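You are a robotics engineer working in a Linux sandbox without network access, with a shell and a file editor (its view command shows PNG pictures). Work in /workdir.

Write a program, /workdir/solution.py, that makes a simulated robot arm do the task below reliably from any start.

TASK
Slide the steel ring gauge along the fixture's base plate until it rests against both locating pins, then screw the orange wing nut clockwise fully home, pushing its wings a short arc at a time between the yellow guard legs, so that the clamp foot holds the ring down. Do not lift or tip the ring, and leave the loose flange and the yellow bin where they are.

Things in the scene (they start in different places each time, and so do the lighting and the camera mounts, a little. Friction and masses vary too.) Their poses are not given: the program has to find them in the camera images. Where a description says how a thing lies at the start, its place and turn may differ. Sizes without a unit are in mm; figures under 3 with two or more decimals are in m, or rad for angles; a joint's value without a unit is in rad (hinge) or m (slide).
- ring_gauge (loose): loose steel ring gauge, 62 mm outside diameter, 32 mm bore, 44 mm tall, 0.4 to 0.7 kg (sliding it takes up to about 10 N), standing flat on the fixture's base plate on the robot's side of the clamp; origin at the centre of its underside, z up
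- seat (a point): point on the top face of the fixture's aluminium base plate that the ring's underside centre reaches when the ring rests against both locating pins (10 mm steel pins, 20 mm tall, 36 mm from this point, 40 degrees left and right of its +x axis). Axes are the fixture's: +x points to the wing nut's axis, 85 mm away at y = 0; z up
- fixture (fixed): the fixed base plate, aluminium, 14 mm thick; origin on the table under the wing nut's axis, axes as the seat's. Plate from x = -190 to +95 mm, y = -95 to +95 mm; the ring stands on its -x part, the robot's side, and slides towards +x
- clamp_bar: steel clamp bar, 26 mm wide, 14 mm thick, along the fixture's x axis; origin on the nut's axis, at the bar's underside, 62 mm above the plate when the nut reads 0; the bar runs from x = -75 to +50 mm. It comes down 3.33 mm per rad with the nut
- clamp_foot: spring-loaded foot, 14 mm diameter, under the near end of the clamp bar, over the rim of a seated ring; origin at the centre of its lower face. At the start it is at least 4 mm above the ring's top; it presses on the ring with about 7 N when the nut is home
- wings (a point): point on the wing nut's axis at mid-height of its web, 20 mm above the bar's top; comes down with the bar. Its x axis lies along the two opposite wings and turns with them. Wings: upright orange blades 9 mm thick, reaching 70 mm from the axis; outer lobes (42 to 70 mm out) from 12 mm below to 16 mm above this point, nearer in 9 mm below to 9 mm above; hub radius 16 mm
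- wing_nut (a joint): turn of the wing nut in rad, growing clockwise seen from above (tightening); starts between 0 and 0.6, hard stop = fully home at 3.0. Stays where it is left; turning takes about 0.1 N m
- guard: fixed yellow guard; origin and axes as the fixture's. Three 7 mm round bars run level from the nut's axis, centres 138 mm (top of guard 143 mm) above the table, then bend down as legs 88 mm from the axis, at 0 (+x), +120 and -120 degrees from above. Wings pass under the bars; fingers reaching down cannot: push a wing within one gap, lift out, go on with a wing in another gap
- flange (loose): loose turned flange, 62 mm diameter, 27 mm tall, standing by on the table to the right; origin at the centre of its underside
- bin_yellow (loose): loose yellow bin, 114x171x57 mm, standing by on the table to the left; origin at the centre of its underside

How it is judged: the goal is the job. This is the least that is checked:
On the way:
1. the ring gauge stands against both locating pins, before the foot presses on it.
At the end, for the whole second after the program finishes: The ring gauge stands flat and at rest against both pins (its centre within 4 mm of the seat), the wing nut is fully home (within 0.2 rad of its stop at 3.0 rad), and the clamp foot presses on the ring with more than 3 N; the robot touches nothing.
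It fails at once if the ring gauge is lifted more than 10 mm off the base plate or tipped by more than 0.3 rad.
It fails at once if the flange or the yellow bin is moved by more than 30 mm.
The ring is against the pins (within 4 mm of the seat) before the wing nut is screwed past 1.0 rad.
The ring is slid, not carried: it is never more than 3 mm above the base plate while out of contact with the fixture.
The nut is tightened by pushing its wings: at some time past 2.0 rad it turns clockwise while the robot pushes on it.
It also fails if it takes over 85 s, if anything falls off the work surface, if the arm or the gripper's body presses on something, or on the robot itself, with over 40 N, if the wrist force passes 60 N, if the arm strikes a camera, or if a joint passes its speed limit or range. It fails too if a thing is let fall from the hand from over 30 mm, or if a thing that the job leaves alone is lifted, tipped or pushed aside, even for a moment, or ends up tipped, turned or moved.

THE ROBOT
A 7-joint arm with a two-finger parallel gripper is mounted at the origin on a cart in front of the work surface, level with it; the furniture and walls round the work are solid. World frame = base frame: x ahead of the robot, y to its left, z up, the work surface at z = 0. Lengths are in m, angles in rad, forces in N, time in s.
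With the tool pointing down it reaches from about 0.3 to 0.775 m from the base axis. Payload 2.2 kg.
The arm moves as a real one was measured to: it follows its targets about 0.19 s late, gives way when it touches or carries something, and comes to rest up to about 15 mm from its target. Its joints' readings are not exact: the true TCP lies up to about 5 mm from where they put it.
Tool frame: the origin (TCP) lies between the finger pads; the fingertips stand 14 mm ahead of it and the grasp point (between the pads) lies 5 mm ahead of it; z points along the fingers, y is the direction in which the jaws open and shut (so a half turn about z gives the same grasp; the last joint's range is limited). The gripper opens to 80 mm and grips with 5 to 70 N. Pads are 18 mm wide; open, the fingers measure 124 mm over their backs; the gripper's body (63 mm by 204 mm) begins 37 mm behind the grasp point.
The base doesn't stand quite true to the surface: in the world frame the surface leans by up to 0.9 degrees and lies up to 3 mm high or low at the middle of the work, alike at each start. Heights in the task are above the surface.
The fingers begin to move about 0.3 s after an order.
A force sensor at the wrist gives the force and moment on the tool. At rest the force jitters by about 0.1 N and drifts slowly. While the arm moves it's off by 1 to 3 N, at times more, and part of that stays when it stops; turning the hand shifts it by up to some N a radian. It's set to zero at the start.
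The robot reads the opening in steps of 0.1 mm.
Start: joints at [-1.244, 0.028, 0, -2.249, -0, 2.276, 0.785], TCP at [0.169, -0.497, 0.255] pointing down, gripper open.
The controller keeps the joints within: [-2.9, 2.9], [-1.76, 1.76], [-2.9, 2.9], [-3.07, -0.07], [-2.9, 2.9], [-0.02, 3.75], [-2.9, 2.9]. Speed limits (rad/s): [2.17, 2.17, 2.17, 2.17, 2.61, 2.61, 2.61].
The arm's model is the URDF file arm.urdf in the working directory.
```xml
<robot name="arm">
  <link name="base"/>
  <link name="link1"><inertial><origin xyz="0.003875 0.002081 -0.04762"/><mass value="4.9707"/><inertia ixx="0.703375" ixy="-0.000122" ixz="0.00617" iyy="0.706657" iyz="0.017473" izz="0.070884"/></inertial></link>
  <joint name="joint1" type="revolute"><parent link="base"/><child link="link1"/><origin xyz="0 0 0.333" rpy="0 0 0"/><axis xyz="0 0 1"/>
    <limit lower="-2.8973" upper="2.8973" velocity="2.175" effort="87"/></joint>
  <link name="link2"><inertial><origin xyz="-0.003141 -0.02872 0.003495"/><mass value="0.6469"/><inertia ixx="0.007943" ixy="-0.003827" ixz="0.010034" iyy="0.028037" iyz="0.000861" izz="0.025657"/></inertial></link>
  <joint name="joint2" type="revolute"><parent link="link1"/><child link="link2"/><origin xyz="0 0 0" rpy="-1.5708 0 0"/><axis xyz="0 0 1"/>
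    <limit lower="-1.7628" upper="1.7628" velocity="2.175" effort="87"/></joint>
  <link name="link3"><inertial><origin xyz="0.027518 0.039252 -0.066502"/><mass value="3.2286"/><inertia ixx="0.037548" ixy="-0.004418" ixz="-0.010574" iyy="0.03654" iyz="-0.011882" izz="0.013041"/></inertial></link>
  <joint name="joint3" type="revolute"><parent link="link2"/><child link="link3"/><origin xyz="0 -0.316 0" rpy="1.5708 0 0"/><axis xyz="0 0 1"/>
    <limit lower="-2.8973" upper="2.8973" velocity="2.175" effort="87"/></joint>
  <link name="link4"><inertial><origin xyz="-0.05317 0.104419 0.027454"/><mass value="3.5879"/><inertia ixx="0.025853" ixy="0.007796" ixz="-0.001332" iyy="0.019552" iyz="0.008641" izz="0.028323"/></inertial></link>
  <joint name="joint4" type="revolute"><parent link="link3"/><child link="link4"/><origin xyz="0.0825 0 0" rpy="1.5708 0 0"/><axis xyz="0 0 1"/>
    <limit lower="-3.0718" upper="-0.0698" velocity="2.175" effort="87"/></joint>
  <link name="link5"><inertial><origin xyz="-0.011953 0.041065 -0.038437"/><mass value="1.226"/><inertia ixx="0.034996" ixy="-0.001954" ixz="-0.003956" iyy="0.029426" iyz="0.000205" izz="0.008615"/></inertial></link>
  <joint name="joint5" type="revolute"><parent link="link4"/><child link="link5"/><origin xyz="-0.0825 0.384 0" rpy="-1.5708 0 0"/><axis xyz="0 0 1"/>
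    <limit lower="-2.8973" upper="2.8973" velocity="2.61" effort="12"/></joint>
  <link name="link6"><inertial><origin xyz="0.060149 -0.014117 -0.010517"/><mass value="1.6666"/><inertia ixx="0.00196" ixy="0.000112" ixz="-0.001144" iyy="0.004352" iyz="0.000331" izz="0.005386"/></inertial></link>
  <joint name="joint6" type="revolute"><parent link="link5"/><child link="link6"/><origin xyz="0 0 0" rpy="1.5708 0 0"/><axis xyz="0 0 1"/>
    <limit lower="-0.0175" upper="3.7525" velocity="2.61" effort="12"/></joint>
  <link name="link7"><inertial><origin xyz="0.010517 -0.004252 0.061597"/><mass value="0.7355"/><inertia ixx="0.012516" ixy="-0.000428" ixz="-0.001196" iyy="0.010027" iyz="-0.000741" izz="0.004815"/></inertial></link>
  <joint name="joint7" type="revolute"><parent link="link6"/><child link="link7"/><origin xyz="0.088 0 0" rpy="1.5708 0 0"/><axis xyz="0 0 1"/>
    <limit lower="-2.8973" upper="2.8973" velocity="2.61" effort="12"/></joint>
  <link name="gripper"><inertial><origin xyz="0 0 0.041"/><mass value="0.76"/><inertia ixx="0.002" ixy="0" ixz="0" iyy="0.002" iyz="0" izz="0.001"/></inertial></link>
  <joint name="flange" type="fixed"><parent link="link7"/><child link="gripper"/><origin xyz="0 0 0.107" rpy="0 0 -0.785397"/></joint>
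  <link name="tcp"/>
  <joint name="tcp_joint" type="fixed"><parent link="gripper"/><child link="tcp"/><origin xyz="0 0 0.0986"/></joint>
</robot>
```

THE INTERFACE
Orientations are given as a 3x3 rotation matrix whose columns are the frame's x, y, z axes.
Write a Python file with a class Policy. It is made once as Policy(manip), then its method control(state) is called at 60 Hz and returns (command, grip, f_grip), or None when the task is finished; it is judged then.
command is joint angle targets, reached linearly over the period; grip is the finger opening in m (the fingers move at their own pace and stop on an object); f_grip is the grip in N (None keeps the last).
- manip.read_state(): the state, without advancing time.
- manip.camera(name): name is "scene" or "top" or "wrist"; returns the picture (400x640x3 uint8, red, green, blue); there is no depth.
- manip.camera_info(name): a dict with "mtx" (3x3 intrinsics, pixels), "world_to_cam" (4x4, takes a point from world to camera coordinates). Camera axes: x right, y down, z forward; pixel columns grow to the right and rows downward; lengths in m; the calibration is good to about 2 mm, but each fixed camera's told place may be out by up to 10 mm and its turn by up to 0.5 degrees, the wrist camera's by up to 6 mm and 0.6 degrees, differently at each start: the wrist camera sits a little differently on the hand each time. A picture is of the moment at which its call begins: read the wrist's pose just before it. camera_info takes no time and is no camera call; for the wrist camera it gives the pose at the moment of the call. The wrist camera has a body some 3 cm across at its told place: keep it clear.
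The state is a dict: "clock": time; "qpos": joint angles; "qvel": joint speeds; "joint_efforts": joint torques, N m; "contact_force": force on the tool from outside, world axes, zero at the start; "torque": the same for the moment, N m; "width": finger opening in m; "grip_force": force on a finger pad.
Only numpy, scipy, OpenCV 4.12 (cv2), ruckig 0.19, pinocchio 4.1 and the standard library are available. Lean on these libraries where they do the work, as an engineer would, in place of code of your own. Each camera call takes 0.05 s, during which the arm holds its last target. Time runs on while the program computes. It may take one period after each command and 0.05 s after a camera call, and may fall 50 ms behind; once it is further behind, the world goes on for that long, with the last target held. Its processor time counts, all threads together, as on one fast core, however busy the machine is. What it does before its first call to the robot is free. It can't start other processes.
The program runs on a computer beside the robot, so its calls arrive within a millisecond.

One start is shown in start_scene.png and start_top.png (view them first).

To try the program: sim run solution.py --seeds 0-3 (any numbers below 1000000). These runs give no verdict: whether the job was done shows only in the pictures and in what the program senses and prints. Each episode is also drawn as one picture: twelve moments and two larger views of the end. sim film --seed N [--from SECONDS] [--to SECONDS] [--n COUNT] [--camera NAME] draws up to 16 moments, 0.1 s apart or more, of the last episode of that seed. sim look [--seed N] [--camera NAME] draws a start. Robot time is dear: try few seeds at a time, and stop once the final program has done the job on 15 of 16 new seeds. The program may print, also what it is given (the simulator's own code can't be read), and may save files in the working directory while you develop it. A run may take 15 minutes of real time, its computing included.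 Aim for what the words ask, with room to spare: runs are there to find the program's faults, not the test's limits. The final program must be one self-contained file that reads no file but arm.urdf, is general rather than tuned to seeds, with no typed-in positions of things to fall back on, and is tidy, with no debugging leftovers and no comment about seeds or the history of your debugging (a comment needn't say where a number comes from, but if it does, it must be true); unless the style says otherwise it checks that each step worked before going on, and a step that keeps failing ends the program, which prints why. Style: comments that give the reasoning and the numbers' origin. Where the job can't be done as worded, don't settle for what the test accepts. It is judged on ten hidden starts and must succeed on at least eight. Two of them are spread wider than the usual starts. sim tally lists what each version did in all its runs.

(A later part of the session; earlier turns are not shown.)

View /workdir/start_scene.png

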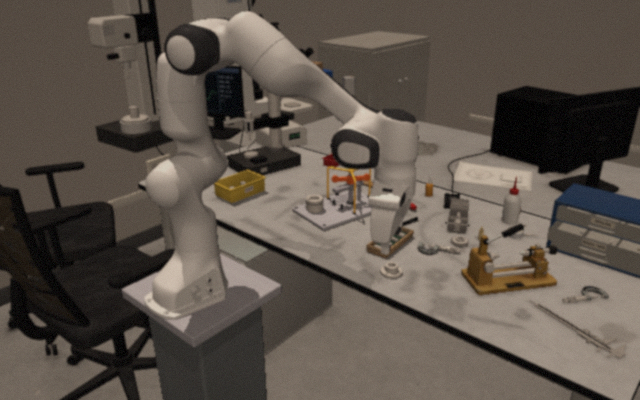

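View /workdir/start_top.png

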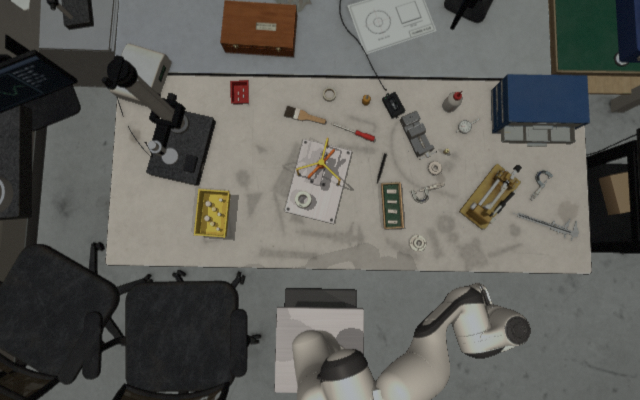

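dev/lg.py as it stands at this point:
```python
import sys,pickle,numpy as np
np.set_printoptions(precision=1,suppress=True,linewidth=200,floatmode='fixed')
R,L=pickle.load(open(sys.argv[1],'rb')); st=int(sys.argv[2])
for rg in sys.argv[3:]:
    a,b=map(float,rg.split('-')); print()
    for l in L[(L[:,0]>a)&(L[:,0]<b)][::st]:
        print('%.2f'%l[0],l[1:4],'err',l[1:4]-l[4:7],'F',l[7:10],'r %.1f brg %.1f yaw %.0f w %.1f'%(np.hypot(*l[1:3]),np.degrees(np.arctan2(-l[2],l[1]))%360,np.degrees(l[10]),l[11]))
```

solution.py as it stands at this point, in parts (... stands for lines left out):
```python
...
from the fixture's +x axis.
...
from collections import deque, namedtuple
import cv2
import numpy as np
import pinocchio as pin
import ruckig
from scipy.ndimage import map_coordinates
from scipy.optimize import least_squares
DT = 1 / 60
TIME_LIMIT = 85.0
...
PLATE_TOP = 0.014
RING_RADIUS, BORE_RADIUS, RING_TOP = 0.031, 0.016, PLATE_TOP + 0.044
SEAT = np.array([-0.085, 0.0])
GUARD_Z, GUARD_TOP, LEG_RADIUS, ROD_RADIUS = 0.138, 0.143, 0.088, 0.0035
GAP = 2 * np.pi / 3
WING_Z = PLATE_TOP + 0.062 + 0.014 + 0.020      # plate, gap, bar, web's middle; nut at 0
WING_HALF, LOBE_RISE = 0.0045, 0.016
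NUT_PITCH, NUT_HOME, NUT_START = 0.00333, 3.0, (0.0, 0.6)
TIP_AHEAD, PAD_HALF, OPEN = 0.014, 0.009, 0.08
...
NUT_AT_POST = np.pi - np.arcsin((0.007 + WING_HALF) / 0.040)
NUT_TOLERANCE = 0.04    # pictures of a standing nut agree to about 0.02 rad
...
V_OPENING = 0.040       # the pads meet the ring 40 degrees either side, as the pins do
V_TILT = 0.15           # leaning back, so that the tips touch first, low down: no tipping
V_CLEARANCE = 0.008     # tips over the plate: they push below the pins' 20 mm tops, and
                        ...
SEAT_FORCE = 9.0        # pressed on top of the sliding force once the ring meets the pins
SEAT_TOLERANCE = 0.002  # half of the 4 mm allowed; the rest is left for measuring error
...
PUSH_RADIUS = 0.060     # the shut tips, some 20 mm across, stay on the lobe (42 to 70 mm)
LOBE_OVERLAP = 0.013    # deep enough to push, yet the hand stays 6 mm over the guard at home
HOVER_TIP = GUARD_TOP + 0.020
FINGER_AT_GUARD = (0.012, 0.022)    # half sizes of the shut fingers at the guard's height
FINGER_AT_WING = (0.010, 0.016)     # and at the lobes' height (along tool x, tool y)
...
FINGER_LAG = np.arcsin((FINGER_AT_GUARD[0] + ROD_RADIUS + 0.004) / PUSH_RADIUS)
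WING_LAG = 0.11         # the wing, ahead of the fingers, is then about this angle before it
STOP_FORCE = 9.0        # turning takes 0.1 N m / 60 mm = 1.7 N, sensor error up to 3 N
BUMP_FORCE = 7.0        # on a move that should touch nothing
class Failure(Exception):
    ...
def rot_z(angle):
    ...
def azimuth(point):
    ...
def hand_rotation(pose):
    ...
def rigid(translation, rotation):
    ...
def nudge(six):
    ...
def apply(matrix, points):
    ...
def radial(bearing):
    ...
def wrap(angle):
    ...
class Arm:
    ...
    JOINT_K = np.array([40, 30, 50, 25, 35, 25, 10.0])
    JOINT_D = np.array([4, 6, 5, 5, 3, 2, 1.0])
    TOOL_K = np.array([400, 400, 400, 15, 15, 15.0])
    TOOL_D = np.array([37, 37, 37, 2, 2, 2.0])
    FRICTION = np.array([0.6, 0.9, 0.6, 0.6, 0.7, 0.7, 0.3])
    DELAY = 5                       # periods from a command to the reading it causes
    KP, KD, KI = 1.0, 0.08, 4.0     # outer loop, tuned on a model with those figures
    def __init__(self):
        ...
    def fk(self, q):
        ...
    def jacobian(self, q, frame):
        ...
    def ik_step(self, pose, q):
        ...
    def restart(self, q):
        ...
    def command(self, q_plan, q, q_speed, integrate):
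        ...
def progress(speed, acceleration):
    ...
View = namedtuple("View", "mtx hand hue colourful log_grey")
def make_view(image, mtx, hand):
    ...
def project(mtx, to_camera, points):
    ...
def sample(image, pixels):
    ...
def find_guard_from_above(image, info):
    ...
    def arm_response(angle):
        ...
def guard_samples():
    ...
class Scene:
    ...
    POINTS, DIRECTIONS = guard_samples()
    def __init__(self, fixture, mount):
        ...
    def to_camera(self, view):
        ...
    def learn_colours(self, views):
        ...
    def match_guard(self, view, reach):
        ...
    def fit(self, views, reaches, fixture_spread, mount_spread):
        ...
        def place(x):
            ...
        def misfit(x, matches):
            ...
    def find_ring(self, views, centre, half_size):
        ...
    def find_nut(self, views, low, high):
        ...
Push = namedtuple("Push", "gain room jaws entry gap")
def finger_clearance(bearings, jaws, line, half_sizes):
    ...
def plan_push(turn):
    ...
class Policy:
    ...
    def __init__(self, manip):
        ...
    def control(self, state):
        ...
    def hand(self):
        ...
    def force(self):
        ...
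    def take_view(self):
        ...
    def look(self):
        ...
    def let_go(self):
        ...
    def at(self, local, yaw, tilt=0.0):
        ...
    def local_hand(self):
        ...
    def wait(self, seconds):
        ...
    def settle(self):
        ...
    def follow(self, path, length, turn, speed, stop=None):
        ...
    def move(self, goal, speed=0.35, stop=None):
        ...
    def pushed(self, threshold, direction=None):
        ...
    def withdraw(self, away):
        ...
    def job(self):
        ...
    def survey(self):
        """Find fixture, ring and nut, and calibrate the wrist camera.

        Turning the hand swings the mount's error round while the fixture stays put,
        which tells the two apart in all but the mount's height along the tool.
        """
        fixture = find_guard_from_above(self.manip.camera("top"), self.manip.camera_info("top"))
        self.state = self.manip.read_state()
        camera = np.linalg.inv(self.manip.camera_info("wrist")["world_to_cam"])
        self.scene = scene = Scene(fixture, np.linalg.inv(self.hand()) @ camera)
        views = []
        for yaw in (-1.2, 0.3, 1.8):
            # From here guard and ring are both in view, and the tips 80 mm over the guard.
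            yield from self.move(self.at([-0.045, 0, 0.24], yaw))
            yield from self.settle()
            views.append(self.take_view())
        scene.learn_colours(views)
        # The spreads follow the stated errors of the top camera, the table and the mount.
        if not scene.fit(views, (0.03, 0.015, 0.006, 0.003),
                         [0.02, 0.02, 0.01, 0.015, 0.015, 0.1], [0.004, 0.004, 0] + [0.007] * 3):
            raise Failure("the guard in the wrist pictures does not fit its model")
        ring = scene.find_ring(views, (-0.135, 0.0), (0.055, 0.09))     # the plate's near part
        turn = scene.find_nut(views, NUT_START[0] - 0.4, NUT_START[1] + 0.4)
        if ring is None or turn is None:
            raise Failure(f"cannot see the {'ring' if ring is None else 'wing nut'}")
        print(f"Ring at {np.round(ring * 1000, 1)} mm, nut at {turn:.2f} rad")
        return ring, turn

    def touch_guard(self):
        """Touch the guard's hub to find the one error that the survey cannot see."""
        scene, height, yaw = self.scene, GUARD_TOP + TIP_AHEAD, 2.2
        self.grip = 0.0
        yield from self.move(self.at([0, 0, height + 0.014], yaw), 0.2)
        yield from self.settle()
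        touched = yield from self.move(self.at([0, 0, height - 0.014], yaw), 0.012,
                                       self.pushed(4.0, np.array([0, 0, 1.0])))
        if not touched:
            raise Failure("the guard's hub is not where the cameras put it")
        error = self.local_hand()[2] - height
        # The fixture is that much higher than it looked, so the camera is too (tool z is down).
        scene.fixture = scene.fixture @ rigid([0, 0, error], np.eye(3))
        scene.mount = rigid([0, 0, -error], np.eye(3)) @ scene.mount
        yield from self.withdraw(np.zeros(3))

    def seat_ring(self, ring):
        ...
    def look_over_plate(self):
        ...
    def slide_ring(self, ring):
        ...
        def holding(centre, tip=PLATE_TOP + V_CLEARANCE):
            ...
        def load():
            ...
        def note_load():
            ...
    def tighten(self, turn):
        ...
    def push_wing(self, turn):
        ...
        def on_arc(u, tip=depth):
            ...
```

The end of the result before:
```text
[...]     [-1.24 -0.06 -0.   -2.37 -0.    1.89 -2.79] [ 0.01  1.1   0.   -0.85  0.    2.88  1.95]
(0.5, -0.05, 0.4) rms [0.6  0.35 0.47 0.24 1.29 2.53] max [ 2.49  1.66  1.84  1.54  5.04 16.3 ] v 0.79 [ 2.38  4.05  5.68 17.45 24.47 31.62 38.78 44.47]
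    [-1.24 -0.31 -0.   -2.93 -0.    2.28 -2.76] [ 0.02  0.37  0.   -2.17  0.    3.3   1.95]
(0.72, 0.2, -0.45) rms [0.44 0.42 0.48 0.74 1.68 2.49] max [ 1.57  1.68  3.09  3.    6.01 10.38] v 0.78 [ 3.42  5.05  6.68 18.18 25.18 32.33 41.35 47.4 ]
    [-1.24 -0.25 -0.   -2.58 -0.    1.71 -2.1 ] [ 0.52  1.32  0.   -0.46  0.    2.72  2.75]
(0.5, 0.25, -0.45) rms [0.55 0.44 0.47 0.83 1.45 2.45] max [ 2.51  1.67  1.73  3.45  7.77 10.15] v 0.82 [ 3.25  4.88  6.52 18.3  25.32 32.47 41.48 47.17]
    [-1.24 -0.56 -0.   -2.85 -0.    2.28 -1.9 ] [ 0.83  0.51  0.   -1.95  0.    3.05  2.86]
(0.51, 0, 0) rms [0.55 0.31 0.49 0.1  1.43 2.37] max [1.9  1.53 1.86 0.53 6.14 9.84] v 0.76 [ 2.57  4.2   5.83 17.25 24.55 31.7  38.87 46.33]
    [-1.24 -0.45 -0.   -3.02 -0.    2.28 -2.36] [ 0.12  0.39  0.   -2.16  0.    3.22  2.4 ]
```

```bash
cd /workdir; sed -i 's/for yaw in (-1.2, 0.3, 1.8):/for yaw in (-1.0, 0.5, 2.0):/; s/GUARD_TOP + TIP_AHEAD, 2.2/GUARD_TOP + TIP_AHEAD, 2.0/' solution.py; cat solution.py dev/tail.py > dev/d.py; sim run dev/d.py --seeds 1,12,23,33
```

```text
seed 1: ran (54.93 s, 0.39 s of it while the program computed)
  peaks (forces smoothed over 0.04 s; joint_speed as a share of its limit): {'wrist_N': 18.56, 'joint_speed': 0.73}
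  printed:
    Ring at [-126.5  -34.5] mm, nut at 0.08 rad
      touch t=10.3 -1.8 fix [0.6878 0.0647 0.0042] [-0.017   0.0082  0.9998] 0.272 mount [1.3 3.5 1.8]
      look t=12.0 [-0.6  0.9 -0.2] 67
      look t=24.4 [-0.  0. -0.] 67
    Ring 1.8 mm from the seat, pins felt: True
      look t=25.5 [-0.3 -0.2 -0.6] 46
      look t=31.1 [1.  0.7 0.7] 62
    Nut at 0.96 rad, stop felt: False
      look t=33.2 [-0.2 -1.7 -1.6] 69
      look t=39.1 [-0.8  0.3  0. ] 55
    Nut at 2.00 rad, stop felt: False
      look t=40.5 [1.4 1.3 1.7] 46
      look t=46.2 [-0.1 -0.9 -0.3] 57
    Nut at 2.85 rad, stop felt: True
      look t=49.3 [ 0.  -0.  -0.3] 50
      look t=53.6 [-0.1 -0.1  0. ] 42
    Nut at 2.85 rad, stop felt: True
    The nut goes no further but is NOT fully home: a wing is against the clamp's guide post, 0.15 rad short of the stop
    Finished at 53.6 s
    dev/run_676_085.pkl
seed 12: ran (53.64 s, 0.33 s of it while the program computed)
  peaks (forces smoothed over 0.04 s; joint_speed as a share of its limit): {'wrist_N': 19.52, 'joint_speed': 0.76}
  printed:
    Ring at [-130.5   -7. ] mm, nut at 0.28 rad
      touch t=10.9 -4.5 fix [0.6583 0.2252 0.0042] [-0.0193  0.0054  0.9998] -0.197 mount [-2.5 -0.2  4.5]
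      look t=12.7 [-1.   0.6  0.3] 56
      look t=24.7 [ 0.   0.  -0.1] 56
    Ring 1.7 mm from the seat, pins felt: True
      look t=25.6 [-0.2 -0.1 -0.6] 64
      look t=30.8 [0.3 0.2 0.2] 60
    Nut at 0.97 rad, stop felt: False
      look t=32.2 [ 0.4 -1.2 -1.9] 68
      look t=38.1 [-0.5 -0.1  0.8] 54
    Nut at 1.99 rad, stop felt: False
      look t=41.4 [0.2 1.1 0.5] 64
      look t=46.9 [ 0.4 -0.4 -0.5] 49
    Nut at 2.85 rad, stop felt: True
      look t=48.1 [-0.1  0.1  0.3] 47
      look t=52.3 [ 0.2 -0.2 -0.3] 43
    Nut at 2.84 rad, stop felt: True
    The nut goes no further but is NOT fully home: a wing is against the clamp's guide post, 0.16 rad short of the stop
    Finished at 52.3 s
    dev/run_655_238.pkl
seed 23: ran (52.99 s, 0.36 s of it while the program computed)
  peaks (forces smoothed over 0.04 s; joint_speed as a share of its limit): {'wrist_N': 19.07, 'joint_speed': 0.76}
  printed:
    Ring at [-127.    15.5] mm, nut at 0.32 rad
      touch t=10.8 -5.1 fix [0.7001 0.1576 0.0045] [-0.017   0.0082  0.9998] -0.236 mount [ 0.3 -0.3  5.1]
      look t=12.5 [-0.8  0.7  0.5] 62
      look t=24.1 [0.1 0.  0.1] 61
    Ring 2.0 mm from the seat, pins felt: True
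      look t=25.0 [-0.3  0.1 -0.6] 60
      look t=30.1 [0.3 0.3 0.5] 63
    Nut at 0.97 rad, stop felt: False
      look t=31.5 [ 0.3 -1.2 -2. ] 69
      look t=37.5 [-0.3 -0.2  0.4] 53
    Nut at 2.00 rad, stop felt: False
      look t=40.7 [0.  1.  0.8] 64
      look t=46.3 [ 0.3 -0.3 -0.4] 51
    Nut at 2.85 rad, stop felt: True
      look t=47.5 [-0.1  0.2  0.3] 50
      look t=51.6 [ 0.2 -0.2 -0.3] 50
    Nut at 2.85 rad, stop felt: True
    The nut goes no further but is NOT fully home: a wing is against the clamp's guide post, 0.15 rad short of the stop
    Finished at 51.6 s
    dev/run_697_157.pkl
seed 33: ran (52.4 s, 0.32 s of it while the program computed)
  peaks (forces smoothed over 0.04 s; joint_speed as a share of its limit): {'wrist_N': 19.32, 'joint_speed': 0.78}
  printed:
    Ring at [-133.5   27. ] mm, nut at 0.48 rad
      touch t=10.1 -0.1 fix [0.5227 0.1715 0.0029] [-0.0196  0.0054  0.9998] -0.155 mount [-5.6 -0.5  0.1]
      look t=11.8 [-0.8  0.5  0. ] 58
      look t=23.6 [ 0.   0.1 -0.1] 56
    Ring 1.2 mm from the seat, pins felt: True
      look t=24.6 [-0.3  0.2 -0.4] 55
      look t=29.5 [-0.2  0.3  0.1] 58
    Nut at 0.97 rad, stop felt: False
      look t=30.9 [ 0.9 -0.9 -2. ] 61
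      look t=36.8 [-0.5 -0.1  0.9] 51
    Nut at 2.00 rad, stop felt: False
      look t=40.1 [-0.1  1.1  0.2] 63
      look t=45.7 [ 0.5 -0.5 -0.3] 47
    Nut at 2.85 rad, stop felt: True
      look t=46.9 [-0.1  0.1  0.2] 50
      look t=51.0 [ 0.2 -0.1 -0.1] 44
    Nut at 2.85 rad, stop felt: True
    The nut goes no further but is NOT fully home: a wing is against the clamp's guide post, 0.15 rad short of the stop
    Finished at 51.0 s
    dev/run_517_175.pkl
seed 1 drawn, picture: /workdir/pics/film_8_1.png
seed 12 drawn, picture: /workdir/pics/film_8_12.png
seed 23 drawn, picture: /workdir/pics/film_8_23.png
seed 33 drawn, picture: /workdir/pics/film_8_33.png
4 run
```

```bash
cd /workdir; cat > dev/v4.py <<'E'
import sys,pickle; sys.path.insert(0,'.')
from solution import *
np.set_printoptions(precision=1,suppress=True,linewidth=200)
rows=[]
for fn in sys.argv[1:]:
    R,L=pickle.load(open(fn,'rb')); I=[]; print(fn)
    for i in range(3,len(R)):
        r=R[i]; S=Scene(r['F2'],r['M']); v=make_view(r['im'],r['mtx'],r['hand']); T=S.to_camera(v)
        g=S.find_ring([v],SEAT,(.01,.01)) if i>3 else S.find_ring([v],(-.135,0),(.055,.09)); print(i,None if g is None else (g-SEAT*(i>3))*1e3,end='; ')
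        if i in (4,5,9,10):
            c=project(r['mtx'],T,np.array([-.08,0,.045])); k=3
            A=np.array([[k,0,225-k*c[0]],[0,k,225-k*c[1]]])
            im=cv2.convertScaleAbs(cv2.warpAffine(r['im'][...,::-1],A,(450,450),flags=cv2.INTER_CUBIC),alpha=1.5)
            def circ(x,y,z,rad,col,n=30):
                an=np.linspace(0,6.28,n)
                for p in project(r['mtx'],T,np.c_[x+rad*np.cos(an),y+rad*np.sin(an),z+0*an]): cv2.circle(im,tuple((A@[*p,1]).astype(int)),1,col,-1)
            circ(-.085,0,.058,.03,(0,0,255)); circ(-.085,0,.058,.017,(0,0,255))
            for s in (1,-1): circ(-.0574,s*.0231,.034,.005,(0,255,0),12)
            I.append(im)
    print(); rows.append(np.hstack(I))
cv2.imwrite('m.png',np.vstack(rows))
E
python3 dev/v4.py dev/run_676_085.pkl dev/run_655_238.pkl dev/run_697_157.pkl dev/run_517_175.pkl; python3 dev/lg.py dev/run_676_085.pkl 9 15.5-22.5;  python3 dev/lg.py dev/run_697_157.pkl 9 18.5-22
```

View /workdir/m.png

```text
dev/run_676_085.pkl
3 [-127.5  -34. ]; 4 [1. 1.]; 5 [1.  0.5]; 6 [2. 1.]; 7 [2.5 1. ]; 8 None; 9 [6. 8.]; 10 [ 2.5 -1. ]; 11 [2.5 1. ]; 12 [2.5 1. ]; 
dev/run_655_238.pkl
3 [-130.5   -7. ]; 4 [1.5 0. ]; 5 [1. 0.]; 6 [2.5 1. ]; 7 [ 2.  -0.5]; 8 None; 9 [2.  0.5]; 10 [2. 0.]; 11 [2.  0.5]; 12 [2. 0.]; 
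dev/run_697_157.pkl
3 [-127.5   16. ]; 4 [1.5 1. ]; 5 [1.5 1. ]; 6 [3.5 0.5]; 7 [3. 0.]; 8 None; 9 [2.  0.5]; 10 [2.5 1. ]; 11 [2.5 1. ]; 12 [2.5 0.5]; 
dev/run_517_175.pkl
3 [-134.   28.]; 4 [1. 0.]; 5 [1.5 0. ]; 6 [3.  0.5]; 7 [ 3.  -0.5]; 8 None; 9 [2.5 0.5]; 10 [1.5 0. ]; 11 [2.5 0.5]; 12 [2. 0.]; 

15.51 [-172.4  -40.5   46.5] err [0.0 0.0 0.2] F [-0.8  0.8 -0.2] r 177.1 brg 166.8 yaw 204 w 39.9
15.66 [-172.3  -40.6   39.7] err [ 0.1 -0.0 -0.2] F [-1.4  0.9 -0.8] r 177.0 brg 166.8 yaw 204 w 39.9
15.81 [-172.3  -40.5   38.5] err [ 0.1 -0.0 -0.6] F [-1.2  0.9 -0.5] r 177.0 brg 166.8 yaw 204 w 39.9
15.96 [-172.3  -40.5   38.5] err [ 0.1 -0.0 -0.6] F [-1.6  0.9 -0.3] r 177.0 brg 166.8 yaw 204 w 39.9
16.11 [-172.0  -40.7   38.7] err [-0.2 -0.2 -0.4] F [-2.2  0.4 -0.3] r 176.7 brg 166.7 yaw 204 w 39.9
16.26 [-168.3  -41.4   39.5] err [-0.6 -1.6  0.5] F [-1.2  0.8 -0.1] r 173.3 brg 166.2 yaw 204 w 39.9
16.41 [-163.5  -40.3   39.5] err [-0.2 -1.1  0.5] F [-2.0  0.4  0.5] r 168.4 brg 166.1 yaw 204 w 39.9
16.56 [-161.0  -39.2   39.2] err [-0.4 -0.4  0.2] F [-1.6  1.0 -0.1] r 165.7 brg 166.3 yaw 204 w 40.1
16.71 [-160.9  -39.1   39.2] err [-0.4 -0.3  0.2] F [-2.1  0.9  0.3] r 165.6 brg 166.3 yaw 204 w 40.1
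16.86 [-159.5  -37.5   39.2] err [-0.9 -0.7  0.1] F [-1.8  0.6 -0.3] r 163.9 brg 166.8 yaw 204 w 40.1
17.01 [-155.6  -34.0   39.0] err [-0.2 -0.4 -0.0] F [-1.8 -0.1  0.2] r 159.3 brg 167.7 yaw 204 w 40.1
17.16 [-152.3  -31.1   39.0] err [ 0.0 -0.7  0.0] F [-1.7  0.3  0.4] r 155.4 brg 168.5 yaw 204 w 40.1
17.31 [-149.1  -27.8   39.0] err [ 0.0 -0.6  0.1] F [-1.6 -0.5 -0.4] r 151.7 brg 169.5 yaw 204 w 40.1
17.46 [-145.9  -24.2   39.1] err [ 0.1 -0.3  0.1] F [-1.6 -0.1  0.6] r 147.9 brg 170.6 yaw 204 w 40.1
17.61 [-142.8  -20.9   39.1] err [ 0.1 -0.2  0.2] F [-2.3  0.1  0.4] r 144.3 brg 171.7 yaw 204 w 40.1
17.76 [-139.7  -17.7   39.1] err [ 0.1 -0.2  0.2] F [-1.9  0.1  0.5] r 140.8 brg 172.8 yaw 204 w 40.1
17.91 [-136.6  -14.4   39.1] err [ 0.1 -0.1  0.2] F [-1.8 -0.1  0.4] r 137.3 brg 174.0 yaw 204 w 40.1
18.06 [-133.4  -11.1   39.1] err [ 0.1 -0.1  0.3] F [-1.5 -0.1  0.6] r 133.9 brg 175.2 yaw 204 w 40.1
18.21 [-130.3   -7.9   39.1] err [ 0.1 -0.1  0.3] F [-1.9 -0.4  0.9] r 130.5 brg 176.5 yaw 204 w 40.1
18.36 [-127.3   -4.8   39.1] err [0.2 0.0 0.3] F [-1.7  0.1  0.9] r 127.4 brg 177.8 yaw 204 w 40.1
18.51 [-126.7   -4.2   39.1] err [0.4 0.3 0.3] F [-1.9  0.2  0.4] r 126.8 brg 178.1 yaw 204 w 40.1
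18.66 [-126.5   -4.2   39.0] err [-0.2  0.3  0.2] F [-2.3  0.1  0.8] r 126.6 brg 178.1 yaw 204 w 40.1
18.81 [-125.2   -4.3   38.8] err [-0.6  0.1  0.0] F [-2.1  0.4  0.5] r 125.2 brg 178.0 yaw 204 w 40.1
18.96 [-123.1   -4.3   38.7] err [-0.4  0.2 -0.1] F [-2.2  0.1  1.0] r 123.2 brg 178.0 yaw 204 w 40.1
19.11 [-121.2   -4.3   38.7] err [-0.3  0.1 -0.0] F [-2.5  0.3  0.7] r 121.3 brg 178.0 yaw 204 w 40.1
19.26 [-119.3   -4.4   38.7] err [-0.2  0.1 -0.0] F [-2.1  0.2  0.7] r 119.4 brg 177.9 yaw 204 w 40.1
19.41 [-118.5   -4.4   38.7] err [-1.2  0.1 -0.1] F [-4.0  0.5  1.7] r 118.6 brg 177.9 yaw 204 w 40.1
19.56 [-118.1   -4.2   38.7] err [-2.6  0.3 -0.1] F [-6.0  0.7  2.4] r 118.2 brg 178.0 yaw 204 w 40.1
19.71 [-117.2   -3.6   38.8] err [-3.4  0.8 -0.0] F [-5.4  1.1  1.0] r 117.2 brg 178.2 yaw 204 w 40.1
19.86 [-115.1   -2.6   38.6] err [-3.1  1.8 -0.2] F [-11.4   3.2   7.5] r 115.1 brg 178.7 yaw 204 w 40.1
20.01 [-115.1   -2.1   38.6] err [-4.9  2.4 -0.2] F [-15.0   4.2   9.8] r 115.1 brg 179.0 yaw 204 w 40.1
20.16 [-114.8   -1.8   38.8] err [-6.4  2.6  0.0] F [-16.4   5.1   7.9] r 114.8 brg 179.1 yaw 204 w 40.1
20.31 [-114.6   -1.6   38.8] err [-7.3  2.6  0.1] F [-16.9   4.1   6.6] r 114.6 brg 179.2 yaw 204 w 40.1
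20.46 [-114.3   -0.3   38.9] err [-6.9  0.2  0.1] F [-13.6   1.2   4.0] r 114.3 brg 179.8 yaw 204 w 40.1
20.61 [-114.3   -0.3   38.9] err [-6.9 -0.7  0.2] F [-14.1   0.8   4.1] r 114.3 brg 179.8 yaw 204 w 40.1
20.76 [-114.2   -0.6   38.9] err [-6.8  2.0  0.1] F [-16.5   4.3   6.7] r 114.2 brg 179.7 yaw 204 w 40.1
20.91 [-114.1   -1.2   38.9] err [-6.8  6.0  0.1] F [-16.8   7.7   6.8] r 114.1 brg 179.4 yaw 204 w 40.1
21.06 [-114.1   -1.4   38.9] err [-6.8  8.1  0.1] F [-16.3   8.6   6.7] r 114.1 brg 179.3 yaw 204 w 40.1
21.21 [-114.1   -1.2   38.9] err [-6.7  6.4  0.1] F [-16.7   6.5   6.6] r 114.1 brg 179.4 yaw 204 w 40.1
21.36 [-114.1   -1.1   38.9] err [-0.0 -0.0  0.0] F [-16.8   5.6   6.8] r 114.1 brg 179.4 yaw 204 w 40.1
21.51 [-115.5   -0.7   38.7] err [-0.5  0.5 -0.3] F [-2.4  2.3  0.3] r 115.5 brg 179.6 yaw 204 w 40.1
21.66 [-120.5   -1.1   38.4] err [ 0.8  1.1 -1.7] F [-1.2  1.0 -0.2] r 120.5 brg 179.5 yaw 204 w 40.1
21.81 [-124.7   -3.1   40.0] err [ 1.1 -0.3 -0.8] F [-1.3  0.5  0.5] r 124.8 brg 178.6 yaw 204 w 39.9
21.96 [-125.2   -3.2   40.4] err [ 0.7 -0.4 -0.8] F [-1.3  0.9 -0.5] r 125.3 brg 178.5 yaw 204 w 39.9
22.11 [-125.0   -3.3   46.9] err [ 1.0 -0.5 -1.4] F [-0.7  0.9 -1.2] r 125.0 brg 178.5 yaw 204 w 39.9
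22.26 [-124.8   -3.5   67.0] err [ 1.2 -0.7 -1.5] F [-0.1  0.7 -0.8] r 124.9 brg 178.4 yaw 204 w 39.9
22.41 [-125.1   -3.5   97.0] err [ 0.9 -0.7 -0.5] F [-1.1  0.1 -0.5] r 125.1 brg 178.4 yaw 204 w 39.9

18.51 [-125.9    5.6   40.0] err [ 0.4 -0.2 -0.1] F [-2.3 -1.2 -0.1] r 126.1 brg 182.5 yaw 154 w 40.1
18.66 [-125.5    5.7   39.8] err [-0.5 -0.1 -0.2] F [-3.0 -1.4  0.6] r 125.7 brg 182.6 yaw 154 w 40.1
18.81 [-123.8    5.6   39.8] err [-0.6 -0.2 -0.2] F [-2.5 -1.7  0.4] r 123.9 brg 182.6 yaw 154 w 40.1
18.96 [-121.6    5.5   39.8] err [-0.2 -0.3 -0.2] F [-2.9 -1.4  0.6] r 121.7 brg 182.6 yaw 154 w 40.1
19.11 [-120.0    5.6   39.7] err [-0.4 -0.2 -0.3] F [-4.4 -1.4  1.3] r 120.1 brg 182.7 yaw 154 w 40.1
19.26 [-119.7    5.8   39.8] err [-1.8 -0.0 -0.2] F [-5.0 -1.3  1.3] r 119.8 brg 182.8 yaw 154 w 40.1
19.41 [-118.9    6.5   39.8] err [-2.9  0.7 -0.2] F [-6.6 -0.7  1.1] r 119.1 brg 183.1 yaw 154 w 40.1
19.56 [-117.8    7.6   39.8] err [-3.6  1.7 -0.2] F [-7.8  0.3  1.4] r 118.1 brg 183.7 yaw 154 w 40.1
19.71 [-116.9    8.2   39.8] err [-4.5  2.4 -0.2] F [-10.2   0.4   2.1] r 117.2 brg 184.0 yaw 154 w 40.1
19.86 [-116.7    8.2   39.9] err [-6.1  2.4 -0.1] F [-13.5   0.4   3.3] r 117.0 brg 184.0 yaw 154 w 40.1
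20.01 [-116.4    8.2   39.9] err [-7.6  2.4 -0.1] F [-16.9   0.7   4.6] r 116.7 brg 184.0 yaw 154 w 40.1
20.16 [-116.2    8.3   39.9] err [-8.2  1.9 -0.1] F [-18.8  -0.8   5.1] r 116.5 brg 184.1 yaw 154 w 40.1
20.31 [-116.1    8.5   39.9] err [-8.1 -1.5 -0.1] F [-19.5  -3.0   5.7] r 116.4 brg 184.2 yaw 154 w 40.1
20.46 [-116.0    8.6   39.9] err [-8.0 -1.9 -0.1] F [-19.5  -3.0   5.8] r 116.4 brg 184.2 yaw 154 w 40.1
20.61 [-116.0    8.3   39.8] err [-8.0  1.2 -0.2] F [-19.4   0.6   5.8] r 116.3 brg 184.1 yaw 154 w 40.1
20.76 [-116.0    7.7   39.8] err [-8.0  5.0 -0.2] F [-18.6   4.2   5.4] r 116.2 brg 183.8 yaw 154 w 40.1
20.91 [-116.0    7.4   39.8] err [-7.9  6.6 -0.2] F [-18.2   4.1   5.4] r 116.2 brg 183.7 yaw 154 w 40.1
21.06 [-116.0    7.6   39.8] err [-8.0  4.5 -0.2] F [-18.2   1.8   5.1] r 116.2 brg 183.8 yaw 154 w 40.1
21.21 [-115.9    7.7   39.9] err [ 0.0 -0.0  0.0] F [-18.1   1.0   4.8] r 116.2 brg 183.8 yaw 154 w 40.1
21.36 [-117.6    8.5   39.8] err [-0.3  0.5 -0.3] F [-1.8 -2.6  0.6] r 117.9 brg 184.1 yaw 154 w 40.1
21.51 [-123.0    9.8   39.7] err [ 0.9  0.3 -1.5] F [-1.3 -1.2 -0.0] r 123.4 brg 184.5 yaw 154 w 40.1
21.66 [-126.7   11.0   41.4] err [ 1.0  0.8 -0.4] F [-1.3 -1.9 -0.2] r 127.1 brg 185.0 yaw 154 w 40.1
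21.81 [-126.6   10.7   41.9] err [ 1.0  0.5 -0.6] F [-0.9 -1.6 -0.9] r 127.1 brg 184.8 yaw 154 w 40.1
21.96 [-126.5   10.6   49.5] err [ 1.1  0.4 -1.3] F [-1.1 -1.9 -1.3] r 127.0 brg 184.8 yaw 154 w 40.1
```

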